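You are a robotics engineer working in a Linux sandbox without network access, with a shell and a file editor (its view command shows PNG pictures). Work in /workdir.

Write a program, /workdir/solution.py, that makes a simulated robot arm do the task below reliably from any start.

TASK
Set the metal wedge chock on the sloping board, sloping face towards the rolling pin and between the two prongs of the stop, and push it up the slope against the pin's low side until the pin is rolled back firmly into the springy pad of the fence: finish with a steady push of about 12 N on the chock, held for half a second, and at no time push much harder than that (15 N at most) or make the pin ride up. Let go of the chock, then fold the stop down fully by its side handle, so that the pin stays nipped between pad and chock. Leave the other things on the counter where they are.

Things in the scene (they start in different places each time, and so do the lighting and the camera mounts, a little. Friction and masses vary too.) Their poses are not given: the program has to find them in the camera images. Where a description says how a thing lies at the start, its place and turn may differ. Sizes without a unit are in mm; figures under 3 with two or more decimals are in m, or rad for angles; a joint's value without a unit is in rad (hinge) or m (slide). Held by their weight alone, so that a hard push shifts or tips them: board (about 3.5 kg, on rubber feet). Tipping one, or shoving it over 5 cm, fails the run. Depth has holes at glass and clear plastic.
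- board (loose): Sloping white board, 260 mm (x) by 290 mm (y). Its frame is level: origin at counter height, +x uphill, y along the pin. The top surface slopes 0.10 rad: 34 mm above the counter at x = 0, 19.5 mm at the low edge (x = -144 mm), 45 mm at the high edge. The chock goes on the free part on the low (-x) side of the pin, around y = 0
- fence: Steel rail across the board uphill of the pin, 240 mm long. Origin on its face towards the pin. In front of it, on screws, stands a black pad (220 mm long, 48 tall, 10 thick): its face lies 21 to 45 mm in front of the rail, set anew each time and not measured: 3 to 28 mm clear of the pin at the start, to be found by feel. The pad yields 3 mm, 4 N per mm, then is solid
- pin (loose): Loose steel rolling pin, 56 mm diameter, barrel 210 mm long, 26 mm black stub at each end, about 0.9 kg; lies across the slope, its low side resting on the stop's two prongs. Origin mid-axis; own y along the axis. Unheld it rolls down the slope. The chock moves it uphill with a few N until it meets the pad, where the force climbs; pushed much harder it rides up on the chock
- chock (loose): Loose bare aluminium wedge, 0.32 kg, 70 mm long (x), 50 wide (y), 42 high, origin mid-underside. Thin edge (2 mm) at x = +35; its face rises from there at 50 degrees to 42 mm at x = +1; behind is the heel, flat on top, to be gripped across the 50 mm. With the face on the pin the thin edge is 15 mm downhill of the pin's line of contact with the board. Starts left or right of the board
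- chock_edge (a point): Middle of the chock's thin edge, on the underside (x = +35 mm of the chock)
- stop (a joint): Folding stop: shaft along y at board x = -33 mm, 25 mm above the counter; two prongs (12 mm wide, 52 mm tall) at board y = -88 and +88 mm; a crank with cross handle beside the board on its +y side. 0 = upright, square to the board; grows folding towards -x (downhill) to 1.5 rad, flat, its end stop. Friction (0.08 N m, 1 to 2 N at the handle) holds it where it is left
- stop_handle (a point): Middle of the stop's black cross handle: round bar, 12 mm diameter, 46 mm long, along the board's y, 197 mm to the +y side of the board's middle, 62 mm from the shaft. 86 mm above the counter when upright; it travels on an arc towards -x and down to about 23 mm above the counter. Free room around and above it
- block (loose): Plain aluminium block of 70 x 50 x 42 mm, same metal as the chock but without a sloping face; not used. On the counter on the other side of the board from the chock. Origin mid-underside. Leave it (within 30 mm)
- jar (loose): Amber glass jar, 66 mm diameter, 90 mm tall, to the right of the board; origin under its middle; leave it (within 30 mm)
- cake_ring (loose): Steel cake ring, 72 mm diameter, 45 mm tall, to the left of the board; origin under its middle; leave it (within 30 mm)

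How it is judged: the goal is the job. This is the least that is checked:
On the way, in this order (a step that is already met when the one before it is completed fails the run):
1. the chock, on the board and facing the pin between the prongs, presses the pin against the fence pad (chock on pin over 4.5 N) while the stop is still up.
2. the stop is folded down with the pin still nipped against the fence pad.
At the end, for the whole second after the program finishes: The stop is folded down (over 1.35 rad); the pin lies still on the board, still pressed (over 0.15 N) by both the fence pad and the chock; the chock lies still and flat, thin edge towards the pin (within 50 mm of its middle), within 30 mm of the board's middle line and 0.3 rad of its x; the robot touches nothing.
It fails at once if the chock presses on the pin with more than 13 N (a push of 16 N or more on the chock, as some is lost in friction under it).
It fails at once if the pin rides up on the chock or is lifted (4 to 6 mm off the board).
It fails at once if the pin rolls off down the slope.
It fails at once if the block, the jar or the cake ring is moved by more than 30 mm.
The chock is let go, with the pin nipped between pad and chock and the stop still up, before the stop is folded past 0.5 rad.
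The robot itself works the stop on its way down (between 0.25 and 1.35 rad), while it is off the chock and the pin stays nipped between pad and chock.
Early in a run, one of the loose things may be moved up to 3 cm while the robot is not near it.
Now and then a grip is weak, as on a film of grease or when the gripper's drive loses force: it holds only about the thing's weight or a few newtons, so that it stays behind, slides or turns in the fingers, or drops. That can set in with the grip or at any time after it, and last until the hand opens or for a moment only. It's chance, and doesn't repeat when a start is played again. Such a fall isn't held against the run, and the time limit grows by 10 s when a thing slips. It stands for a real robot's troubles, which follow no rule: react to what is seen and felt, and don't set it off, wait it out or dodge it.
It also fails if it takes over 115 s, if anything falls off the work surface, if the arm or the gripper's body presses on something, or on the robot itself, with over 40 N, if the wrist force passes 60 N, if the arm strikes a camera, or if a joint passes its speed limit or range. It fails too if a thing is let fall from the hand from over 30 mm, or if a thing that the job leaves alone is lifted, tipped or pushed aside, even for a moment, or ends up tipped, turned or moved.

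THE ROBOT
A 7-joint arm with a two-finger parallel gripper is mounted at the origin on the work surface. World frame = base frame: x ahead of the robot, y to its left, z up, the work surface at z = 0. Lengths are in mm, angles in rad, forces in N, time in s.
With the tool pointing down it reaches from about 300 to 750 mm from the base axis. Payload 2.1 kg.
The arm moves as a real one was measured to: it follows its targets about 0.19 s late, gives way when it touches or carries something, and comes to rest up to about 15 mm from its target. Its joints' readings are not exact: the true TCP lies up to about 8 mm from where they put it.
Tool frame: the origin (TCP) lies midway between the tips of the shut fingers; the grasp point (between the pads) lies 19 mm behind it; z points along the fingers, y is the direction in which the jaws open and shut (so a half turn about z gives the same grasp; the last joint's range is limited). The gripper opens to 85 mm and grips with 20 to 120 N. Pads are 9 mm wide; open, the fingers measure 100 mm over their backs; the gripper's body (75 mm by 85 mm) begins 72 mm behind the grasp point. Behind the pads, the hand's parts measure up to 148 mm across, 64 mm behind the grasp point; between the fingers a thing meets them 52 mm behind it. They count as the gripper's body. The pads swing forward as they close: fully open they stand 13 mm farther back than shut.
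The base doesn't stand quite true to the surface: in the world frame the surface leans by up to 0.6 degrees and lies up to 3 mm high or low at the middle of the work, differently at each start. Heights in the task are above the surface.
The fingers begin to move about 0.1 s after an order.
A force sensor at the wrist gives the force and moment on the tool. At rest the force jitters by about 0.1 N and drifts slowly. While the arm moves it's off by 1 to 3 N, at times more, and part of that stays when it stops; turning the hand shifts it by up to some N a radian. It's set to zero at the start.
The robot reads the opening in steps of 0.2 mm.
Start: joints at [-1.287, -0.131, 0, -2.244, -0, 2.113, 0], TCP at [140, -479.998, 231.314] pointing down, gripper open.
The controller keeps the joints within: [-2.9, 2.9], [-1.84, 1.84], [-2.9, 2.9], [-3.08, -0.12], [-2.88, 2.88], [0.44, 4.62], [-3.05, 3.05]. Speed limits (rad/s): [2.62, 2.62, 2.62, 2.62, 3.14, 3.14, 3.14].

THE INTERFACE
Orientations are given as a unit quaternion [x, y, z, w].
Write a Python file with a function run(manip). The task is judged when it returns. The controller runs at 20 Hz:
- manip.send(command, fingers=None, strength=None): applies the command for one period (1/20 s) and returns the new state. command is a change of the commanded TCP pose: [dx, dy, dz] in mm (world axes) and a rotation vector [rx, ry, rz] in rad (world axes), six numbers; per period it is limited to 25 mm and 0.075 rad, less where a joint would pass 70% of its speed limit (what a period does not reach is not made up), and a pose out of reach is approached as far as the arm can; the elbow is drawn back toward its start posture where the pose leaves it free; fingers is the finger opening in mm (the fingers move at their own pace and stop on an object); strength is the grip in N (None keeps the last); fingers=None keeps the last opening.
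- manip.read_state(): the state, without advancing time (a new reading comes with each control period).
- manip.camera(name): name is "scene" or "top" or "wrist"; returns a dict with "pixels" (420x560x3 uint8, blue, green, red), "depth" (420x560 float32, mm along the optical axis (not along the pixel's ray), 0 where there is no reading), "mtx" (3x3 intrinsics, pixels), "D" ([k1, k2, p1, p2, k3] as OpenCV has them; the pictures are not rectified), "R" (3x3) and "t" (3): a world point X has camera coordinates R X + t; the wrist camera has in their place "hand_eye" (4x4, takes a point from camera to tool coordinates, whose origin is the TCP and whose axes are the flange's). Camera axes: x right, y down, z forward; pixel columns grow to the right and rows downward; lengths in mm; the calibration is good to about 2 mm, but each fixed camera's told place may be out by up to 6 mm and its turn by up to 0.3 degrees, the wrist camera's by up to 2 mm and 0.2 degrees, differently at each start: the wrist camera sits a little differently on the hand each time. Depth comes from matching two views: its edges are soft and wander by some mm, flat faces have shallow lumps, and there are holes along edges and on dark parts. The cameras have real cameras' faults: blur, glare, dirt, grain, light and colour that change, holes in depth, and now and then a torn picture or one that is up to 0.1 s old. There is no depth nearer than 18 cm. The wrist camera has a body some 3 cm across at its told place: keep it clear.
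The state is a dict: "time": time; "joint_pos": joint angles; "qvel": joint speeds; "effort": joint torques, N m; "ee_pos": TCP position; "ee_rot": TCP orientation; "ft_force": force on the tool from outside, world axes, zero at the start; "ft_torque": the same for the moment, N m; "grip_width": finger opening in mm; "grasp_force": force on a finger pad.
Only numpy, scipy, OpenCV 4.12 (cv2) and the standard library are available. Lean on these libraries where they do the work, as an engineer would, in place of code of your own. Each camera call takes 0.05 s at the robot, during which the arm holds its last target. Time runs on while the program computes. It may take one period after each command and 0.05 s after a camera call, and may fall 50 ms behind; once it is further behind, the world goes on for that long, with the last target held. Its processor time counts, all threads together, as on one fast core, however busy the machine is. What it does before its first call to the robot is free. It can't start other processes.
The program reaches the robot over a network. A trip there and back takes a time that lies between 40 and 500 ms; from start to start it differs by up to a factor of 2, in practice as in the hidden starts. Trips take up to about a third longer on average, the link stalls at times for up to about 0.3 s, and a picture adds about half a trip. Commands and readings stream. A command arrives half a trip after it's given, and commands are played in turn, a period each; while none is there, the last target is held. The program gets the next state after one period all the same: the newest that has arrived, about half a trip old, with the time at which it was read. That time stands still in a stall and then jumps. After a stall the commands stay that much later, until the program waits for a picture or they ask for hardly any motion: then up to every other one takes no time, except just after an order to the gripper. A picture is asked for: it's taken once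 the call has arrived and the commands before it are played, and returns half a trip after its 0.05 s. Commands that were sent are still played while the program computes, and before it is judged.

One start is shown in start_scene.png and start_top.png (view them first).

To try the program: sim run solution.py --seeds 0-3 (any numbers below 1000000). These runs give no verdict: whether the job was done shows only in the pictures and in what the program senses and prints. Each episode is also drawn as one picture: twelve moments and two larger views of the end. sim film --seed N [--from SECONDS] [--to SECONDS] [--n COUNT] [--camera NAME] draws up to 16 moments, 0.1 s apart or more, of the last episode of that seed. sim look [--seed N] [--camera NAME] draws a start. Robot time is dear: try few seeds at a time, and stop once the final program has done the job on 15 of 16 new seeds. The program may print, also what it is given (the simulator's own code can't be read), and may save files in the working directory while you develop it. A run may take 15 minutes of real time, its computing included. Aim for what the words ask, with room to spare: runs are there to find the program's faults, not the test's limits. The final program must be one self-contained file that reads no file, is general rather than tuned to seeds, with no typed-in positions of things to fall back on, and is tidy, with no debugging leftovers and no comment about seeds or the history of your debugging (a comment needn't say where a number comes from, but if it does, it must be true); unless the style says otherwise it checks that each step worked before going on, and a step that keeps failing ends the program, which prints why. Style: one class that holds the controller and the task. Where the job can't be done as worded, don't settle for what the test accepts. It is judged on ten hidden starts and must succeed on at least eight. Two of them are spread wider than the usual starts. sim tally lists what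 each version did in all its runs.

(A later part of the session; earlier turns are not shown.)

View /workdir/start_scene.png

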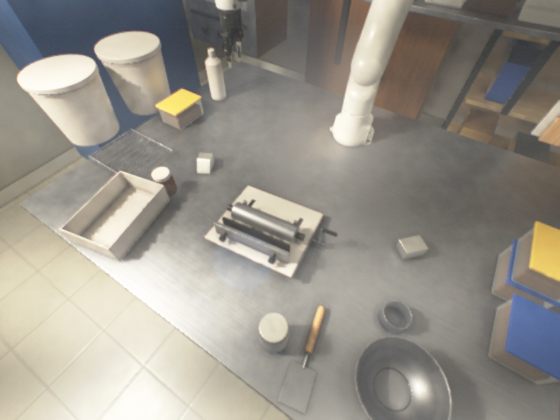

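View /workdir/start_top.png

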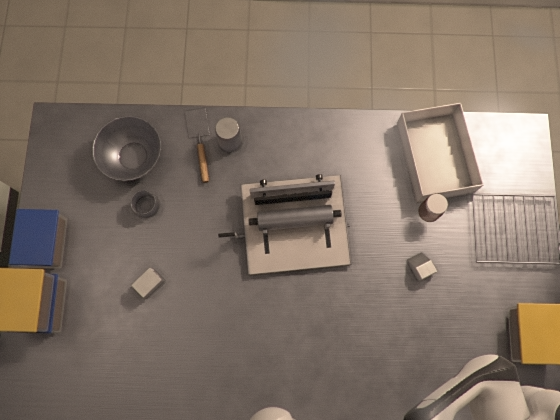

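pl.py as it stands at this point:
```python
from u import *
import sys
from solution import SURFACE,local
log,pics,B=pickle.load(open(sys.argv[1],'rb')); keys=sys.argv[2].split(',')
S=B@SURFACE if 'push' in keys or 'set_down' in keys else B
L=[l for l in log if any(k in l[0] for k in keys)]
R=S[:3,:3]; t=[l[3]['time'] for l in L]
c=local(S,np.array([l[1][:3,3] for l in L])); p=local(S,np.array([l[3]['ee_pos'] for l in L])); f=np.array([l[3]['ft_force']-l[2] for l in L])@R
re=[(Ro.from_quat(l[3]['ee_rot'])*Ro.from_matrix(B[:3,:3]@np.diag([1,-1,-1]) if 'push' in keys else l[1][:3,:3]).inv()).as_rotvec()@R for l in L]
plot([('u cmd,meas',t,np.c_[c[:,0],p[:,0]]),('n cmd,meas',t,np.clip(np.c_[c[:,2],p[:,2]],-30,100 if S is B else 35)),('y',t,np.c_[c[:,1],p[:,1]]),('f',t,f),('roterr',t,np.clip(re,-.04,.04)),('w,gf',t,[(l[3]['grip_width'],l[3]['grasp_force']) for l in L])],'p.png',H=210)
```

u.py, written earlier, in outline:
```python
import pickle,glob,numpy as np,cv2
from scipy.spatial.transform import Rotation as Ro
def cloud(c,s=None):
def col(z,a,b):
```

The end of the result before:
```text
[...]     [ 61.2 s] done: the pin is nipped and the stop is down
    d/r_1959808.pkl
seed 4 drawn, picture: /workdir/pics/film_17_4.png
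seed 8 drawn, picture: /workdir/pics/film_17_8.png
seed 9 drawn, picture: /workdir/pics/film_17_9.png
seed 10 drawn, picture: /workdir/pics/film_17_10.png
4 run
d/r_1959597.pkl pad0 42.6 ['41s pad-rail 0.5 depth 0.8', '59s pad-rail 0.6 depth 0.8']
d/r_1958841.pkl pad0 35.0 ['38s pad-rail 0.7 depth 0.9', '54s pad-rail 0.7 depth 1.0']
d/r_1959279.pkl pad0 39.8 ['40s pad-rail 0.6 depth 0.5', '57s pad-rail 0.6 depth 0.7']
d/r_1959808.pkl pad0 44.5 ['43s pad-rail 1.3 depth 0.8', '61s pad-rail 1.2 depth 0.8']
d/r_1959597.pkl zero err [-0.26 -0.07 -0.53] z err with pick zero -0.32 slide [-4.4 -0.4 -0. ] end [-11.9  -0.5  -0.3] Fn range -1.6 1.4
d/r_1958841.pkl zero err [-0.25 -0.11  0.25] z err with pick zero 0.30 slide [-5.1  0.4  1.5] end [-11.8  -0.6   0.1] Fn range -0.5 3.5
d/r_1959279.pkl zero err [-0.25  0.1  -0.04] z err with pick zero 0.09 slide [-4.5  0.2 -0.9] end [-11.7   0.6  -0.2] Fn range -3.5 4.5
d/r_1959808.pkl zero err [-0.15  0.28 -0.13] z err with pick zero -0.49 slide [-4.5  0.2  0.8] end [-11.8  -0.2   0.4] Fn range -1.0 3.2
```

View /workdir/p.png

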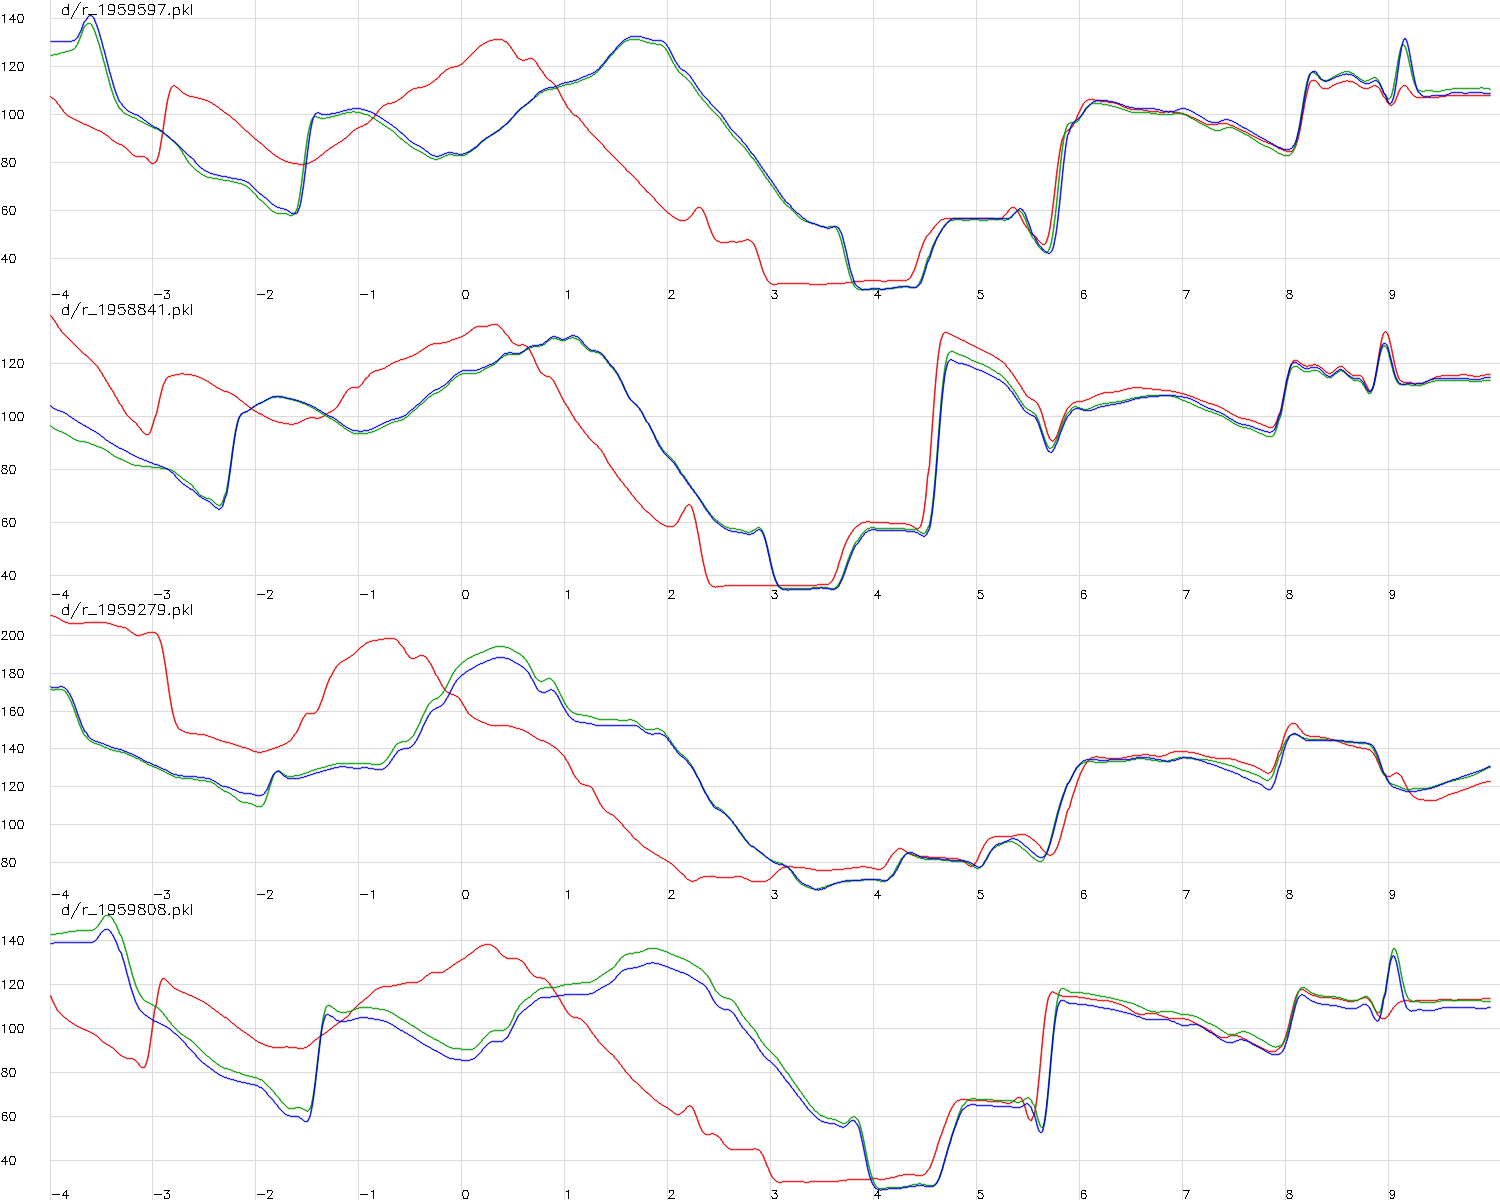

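```bash
cd /workdir; python3 pl.py d/r_1959279.pkl push,let_go; cp p.png p1.png
python3 - <<'E'
h=open('hooks.py').read().replace("    #EXTRA","""    fired=False
    def tick(s,**k):
        if s.carrying and not s.fired and abs(local(s.board,s.tcp[:3,3])[1])<250:
            s.fired=True; super().tick(fingers=56)
            for i in range(3): super().tick()
            k={'fingers':0}
        super().tick(**k)
""")
open('dev2.py','w').write(open('solution.py').read()+h)
E
sim run dev2.py --seeds 11-12 > o.txt; cat o.txt
```

View /workdir/p1.png

```text
seed 11: ran (57.7 s, 0.98 s of it while the program computed)
  peaks (forces smoothed over 0.04 s; joint_speed as a share of its limit): {'wrist_N': 12.74, 'joint_speed': 0.28}
  printed:
    [  4.7 s]   board [ 516.1 -151.9    0.8] -0.247 seen {'pin': -3.394, 'lift': -0.812, 'skew': 0.004, 'pad': 32.575, 'stop': 0.06} chock None
    [  7.7 s]   twist 0.0385
    [  7.7 s] chock at [ 483. -376.    1.], heading -0.33
    [ 18.1 s]   twist -0.0070
    [ 22.4 s] touched down at 0.8 mm
    [ 30.5 s] push of 11.8 N held (peak 11.9 N)
    [ 37.7 s]   twist 0.0070
    [ 37.7 s]   board [ 516.2 -151.4    0.8] -0.241 seen {'pin': 4.077, 'lift': -0.758, 'skew': -0.005, 'pad': 33.071, 'stop': 0.03} chock [-45.457, -2.963, -0.0, 0.0, 0.0, -0.001]
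    [ 56.0 s]   twist 0.0140
    [ 56.0 s]   board [ 516.8 -148.4    0.9] -0.243 seen {'pin': 4.194, 'lift': -0.77, 'skew': -0.004, 'pad': 33.119, 'stop': 1.51} chock [-45.198, -5.577, 0.0, 0.0, -0.0, 0.006]
    [ 56.0 s] done: the pin is nipped and the stop is down
    d/r_1971748.pkl
seed 12: ran (60.38 s, 1.39 s of it while the program computed)
  peaks (forces smoothed over 0.04 s; joint_speed as a share of its limit): {'wrist_N': 7.16, 'joint_speed': 0.35}
  printed:
    [  5.9 s]   board [514.8  98.3   3. ] -0.187 seen {'pin': -2.158, 'lift': -0.251, 'skew': 0.0, 'pad': 47.126, 'stop': 0.03} chock None
    [  9.0 s]   twist -0.0105
    [  9.0 s] chock at [436. 380.   0.], heading -0.47
    [ 18.3 s] the chock is not in the hand as it should be
    [ 58.8 s] giving up: the chock is not to be found lying on its underside
    d/r_1971679.pkl
seed 11 drawn, picture: /workdir/pics/film_19_11.png
seed 12 drawn, picture: /workdir/pics/film_19_12.png
2 run
```

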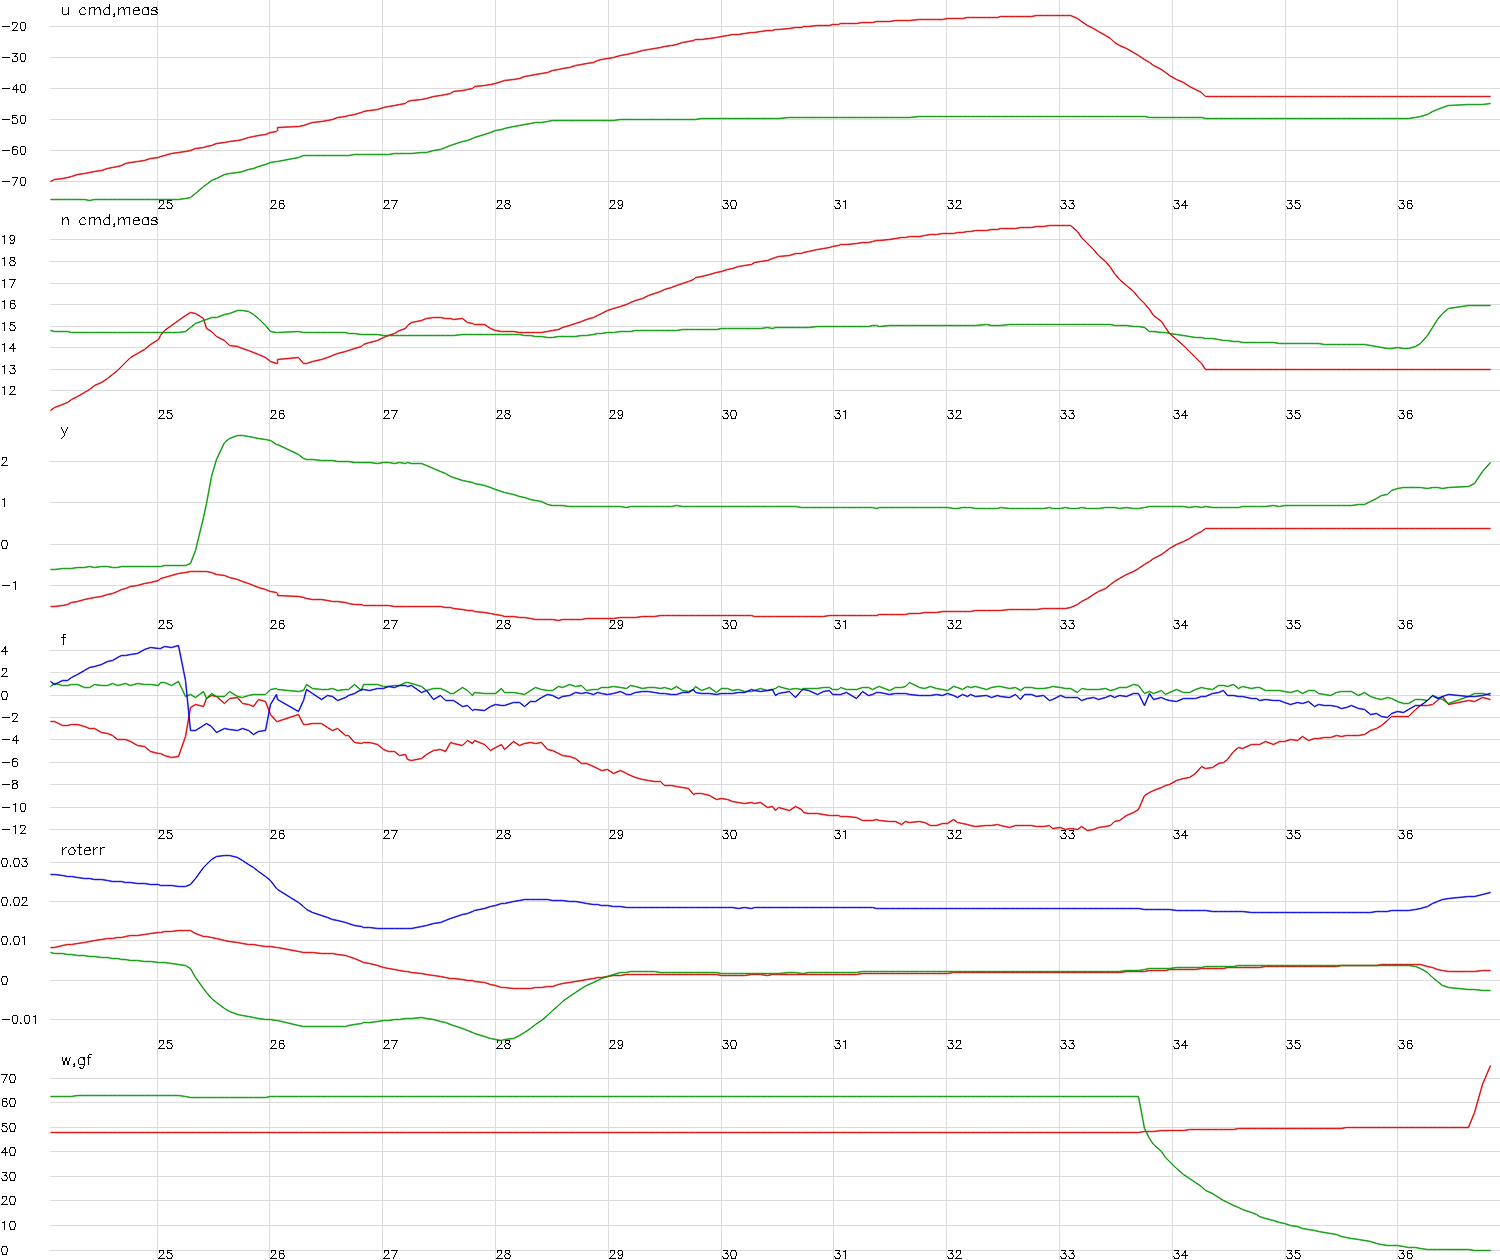

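```bash
cd /workdir; cat > vw.py <<'E'
from u import *
import sys
log,pics,B=pickle.load(open(sys.argv[1],'rb')); w=[p for p in pics if p[0]=='wrist']; ks=eval(sys.argv[2])
print([(i,round(p[2]['time'],1),p[2]['ee_pos'].round().tolist()) for i,p in enumerate(w)])
cv2.imwrite('m.png',np.hstack([np.vstack([w[k][1]['pixels'],col(cloud(w[k][1],w[k][2])[...,2],-10,110)]) for k in ks]))
E
python3 vw.py d/r_1971679.pkl "(2,3,4)"; sim film --seed 12 --from 15.5 --to 19 --n 12 --camera wrist
```

View /workdir/m.png

View /workdir/pics/part_4_12.png

```text
[(0, 5.9, [527.0, 135.0, 172.0]), (1, 9.0, [481.0, 372.0, 151.0]), (2, 22.3, [470.0, 239.0, 150.0]), (3, 23.9, [487.0, 237.0, 151.0]), (4, 31.4, [535.0, -375.0, 150.0]), (5, 33.5, [553.0, -378.0, 152.0]), (6, 39.0, [479.0, 299.0, 151.0]), (7, 40.9, [499.0, 295.0, 151.0]), (8, 49.0, [474.0, 295.0, 152.0]), (9, 51.2, [496.0, 292.0, 152.0]), (10, 56.9, [533.0, -375.0, 151.0]), (11, 58.8, [552.0, -378.0, 152.0])]
picture: /workdir/pics/part_4_12.png
```

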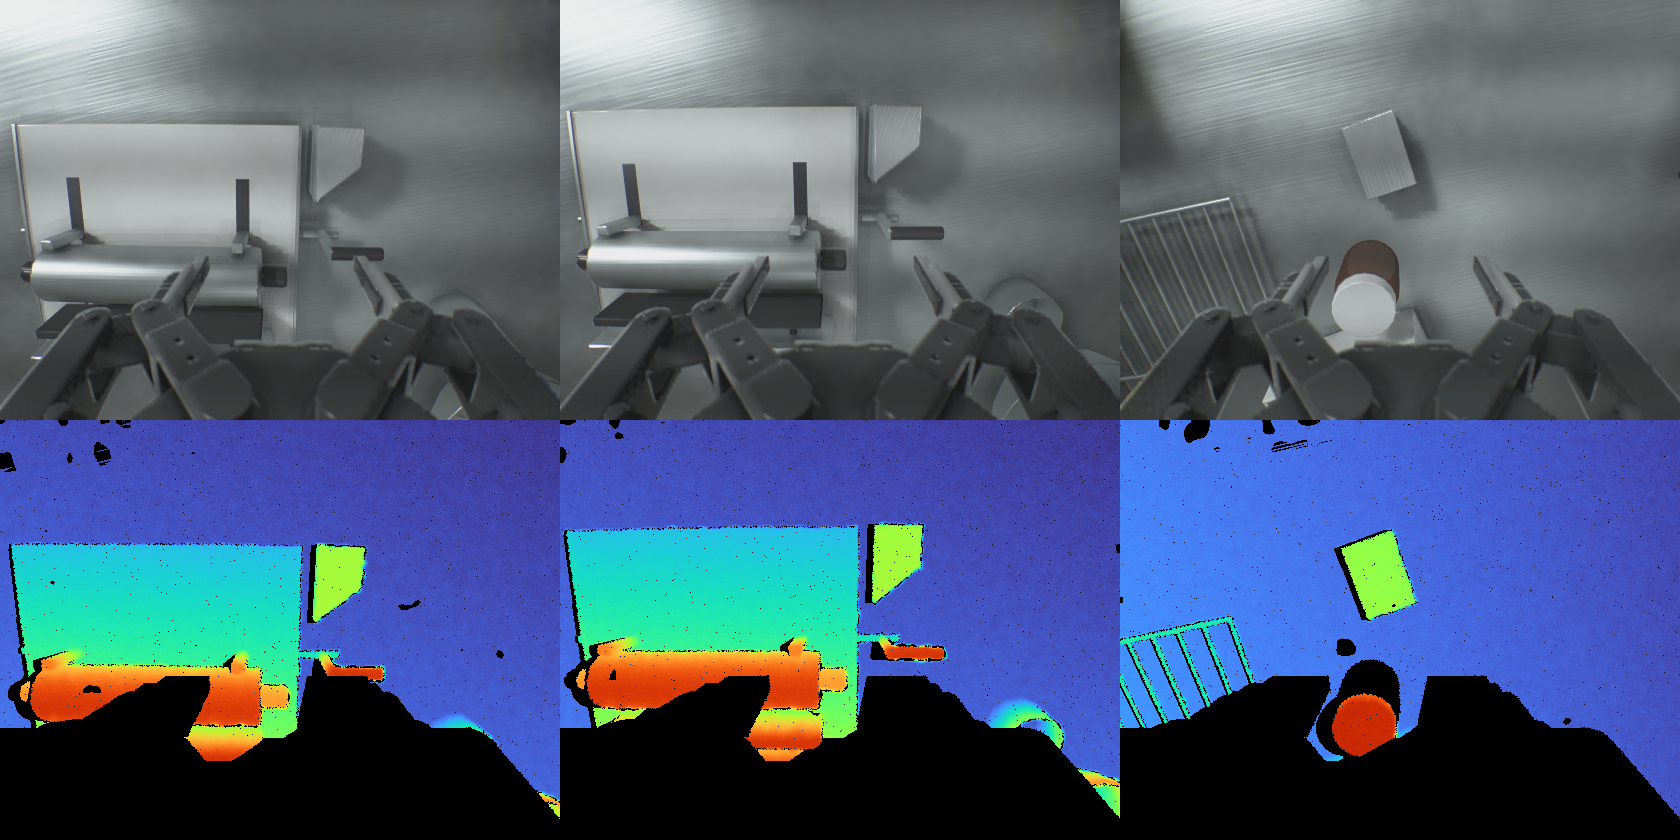

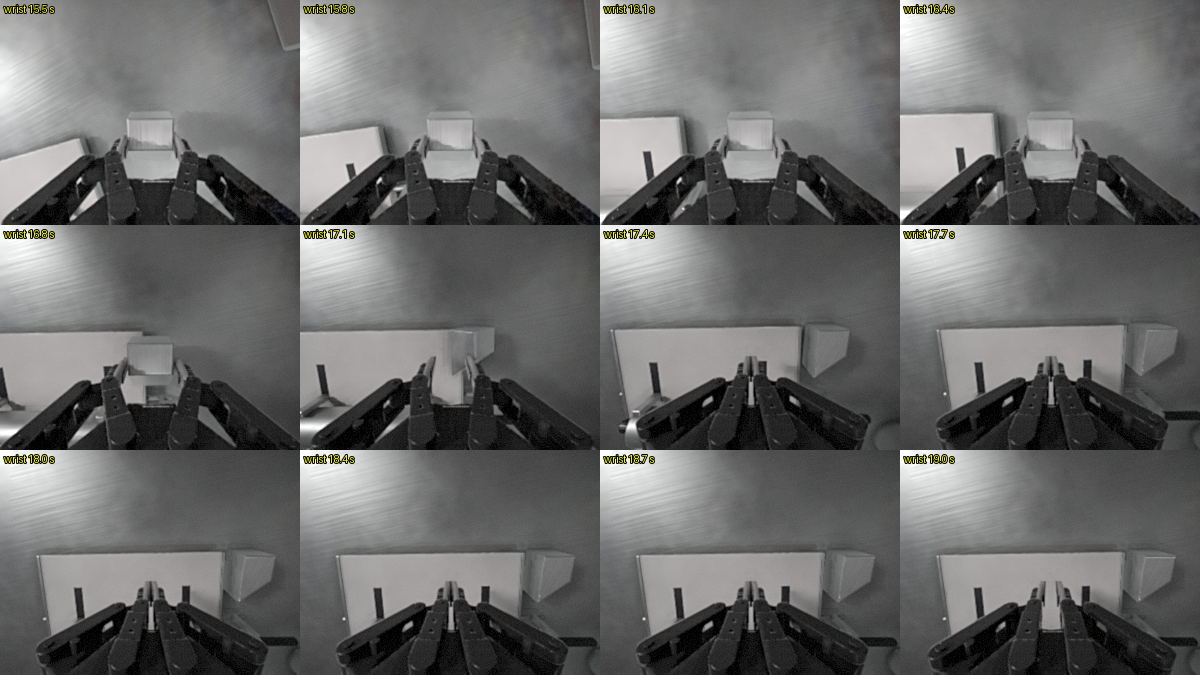

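```bash
cd /workdir; python3 - <<'E'
for n,lim in (('2',262),('3',120)):
  h=open('hooks.py').read().replace("    #EXTRA","""    fired=0
    def tick(s,**k):
        if s.carrying and s.fired==0 and abs(local(s.board,s.goal[:3,3])[1])<%d: s.fired=1
        if 0<s.fired<9:
            k={'fingers':58 if s.fired<8 else 0}; s.fired+=1
        super().tick(**k)
"""%lim)
  open('dev%s.py'%n,'w').write(open('solution.py').read()+h)
E
sim run dev2.py --seeds 13 > o.txt;sim run dev3.py --seeds 14 >> o.txt; cat o.txt
```

```text
seed 13: ran (74.13 s, 0.88 s of it while the program computed)
  peaks (forces smoothed over 0.04 s; joint_speed as a share of its limit): {'wrist_N': 11.94, 'joint_speed': 0.26}
  printed:
    [  5.8 s]   board [ 5.897e+02  2.690e+01 -1.000e-01] -0.044 seen {'pin': -0.981, 'lift': 0.404, 'skew': 0.001, 'pad': 47.123, 'stop': 0.01} chock None
    [  9.8 s]   twist 0.0035
    [  9.8 s] chock at [ 461. -428.    0.], heading -0.40
    [ 19.7 s] the chock is not in the hand as it should be
    [ 24.0 s]   twist 0.0175
    [ 24.0 s] chock at [ 487. -224.    0.], heading -0.32
    [ 33.3 s]   twist -0.0140
    [ 37.6 s] touched down at 2.0 mm
    [ 48.3 s] push of 11.9 N held (peak 12.0 N)
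    [ 55.1 s]   twist -0.0035
    [ 55.1 s]   board [5.895e+02 2.710e+01 2.000e-01] -0.041 seen {'pin': 18.498, 'lift': 0.375, 'skew': 0.001, 'pad': 48.016, 'stop': -0.0} chock [-31.591, -3.244, 0.0, 0.0, 0.0, -0.003]
    [ 72.6 s]   twist 0.0175
    [ 72.6 s]   board [5.895e+02 2.730e+01 3.000e-01] -0.044 seen {'pin': 18.311, 'lift': 0.361, 'skew': -0.0, 'pad': 47.865, 'stop': 1.51} chock [-31.793, -2.937, -0.0, 0.0, -0.0, -0.002]
    [ 72.6 s] done: the pin is nipped and the stop is down
    d/r_1986918.pkl
seed 13 drawn, picture: /workdir/pics/film_20_13.png
1 run
seed 14: ran (72.88 s, 1.02 s of it while the program computed)
  peaks (forces smoothed over 0.04 s; joint_speed as a share of its limit): {'wrist_N': 11.65, 'joint_speed': 0.32}
  printed:
    [  5.1 s]   board [ 5.381e+02  1.270e+01 -4.000e-01] -0.059 seen {'pin': -1.408, 'lift': 0.208, 'skew': -0.001, 'pad': 55.283, 'stop': 0.02} chock None
    [  8.3 s]   twist -0.0315
    [  8.3 s] chock at [ 453. -388.    1.], heading -0.54
    [ 18.4 s] the chock is not in the hand as it should be
    [ 22.5 s]   twist -0.0315
    [ 22.5 s]   board [ 5.375e+02  1.330e+01 -3.000e-01] -0.062 seen {'pin': -1.236, 'lift': 0.121, 'skew': 0.005, 'pad': 55.854, 'stop': 0.02} chock [-106.693, -120.988, 0.0, 0.0, 0.0, 0.054]
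    [ 22.5 s] chock at [ 424. -101.   23.], heading -0.01
    [ 31.1 s]   twist 0.0280
    [ 34.8 s] touched down at 0.8 mm
    [ 46.8 s] push of 11.9 N held (peak 12.0 N)
    [ 53.7 s]   twist -0.0105
    [ 53.7 s]   board [ 5.377e+02  1.320e+01 -3.000e-01] -0.062 seen {'pin': 26.921, 'lift': 0.214, 'skew': 0.001, 'pad': 56.405, 'stop': 0.02} chock [-23.153, -0.45, -0.0, -0.0, 0.0, 0.004]
    [ 71.2 s]   twist 0.0035
    [ 71.2 s]   board [ 5.376e+02  1.280e+01 -2.000e-01] -0.060 seen {'pin': 26.889, 'lift': 0.222, 'skew': -0.002, 'pad': 56.393, 'stop': 1.5} chock [-22.958, -0.38, 0.0, -0.0, -0.0, 0.002]
    [ 71.2 s] done: the pin is nipped and the stop is down
    d/r_2003754.pkl
seed 14 drawn, picture: /workdir/pics/film_21_14.png
1 run
```

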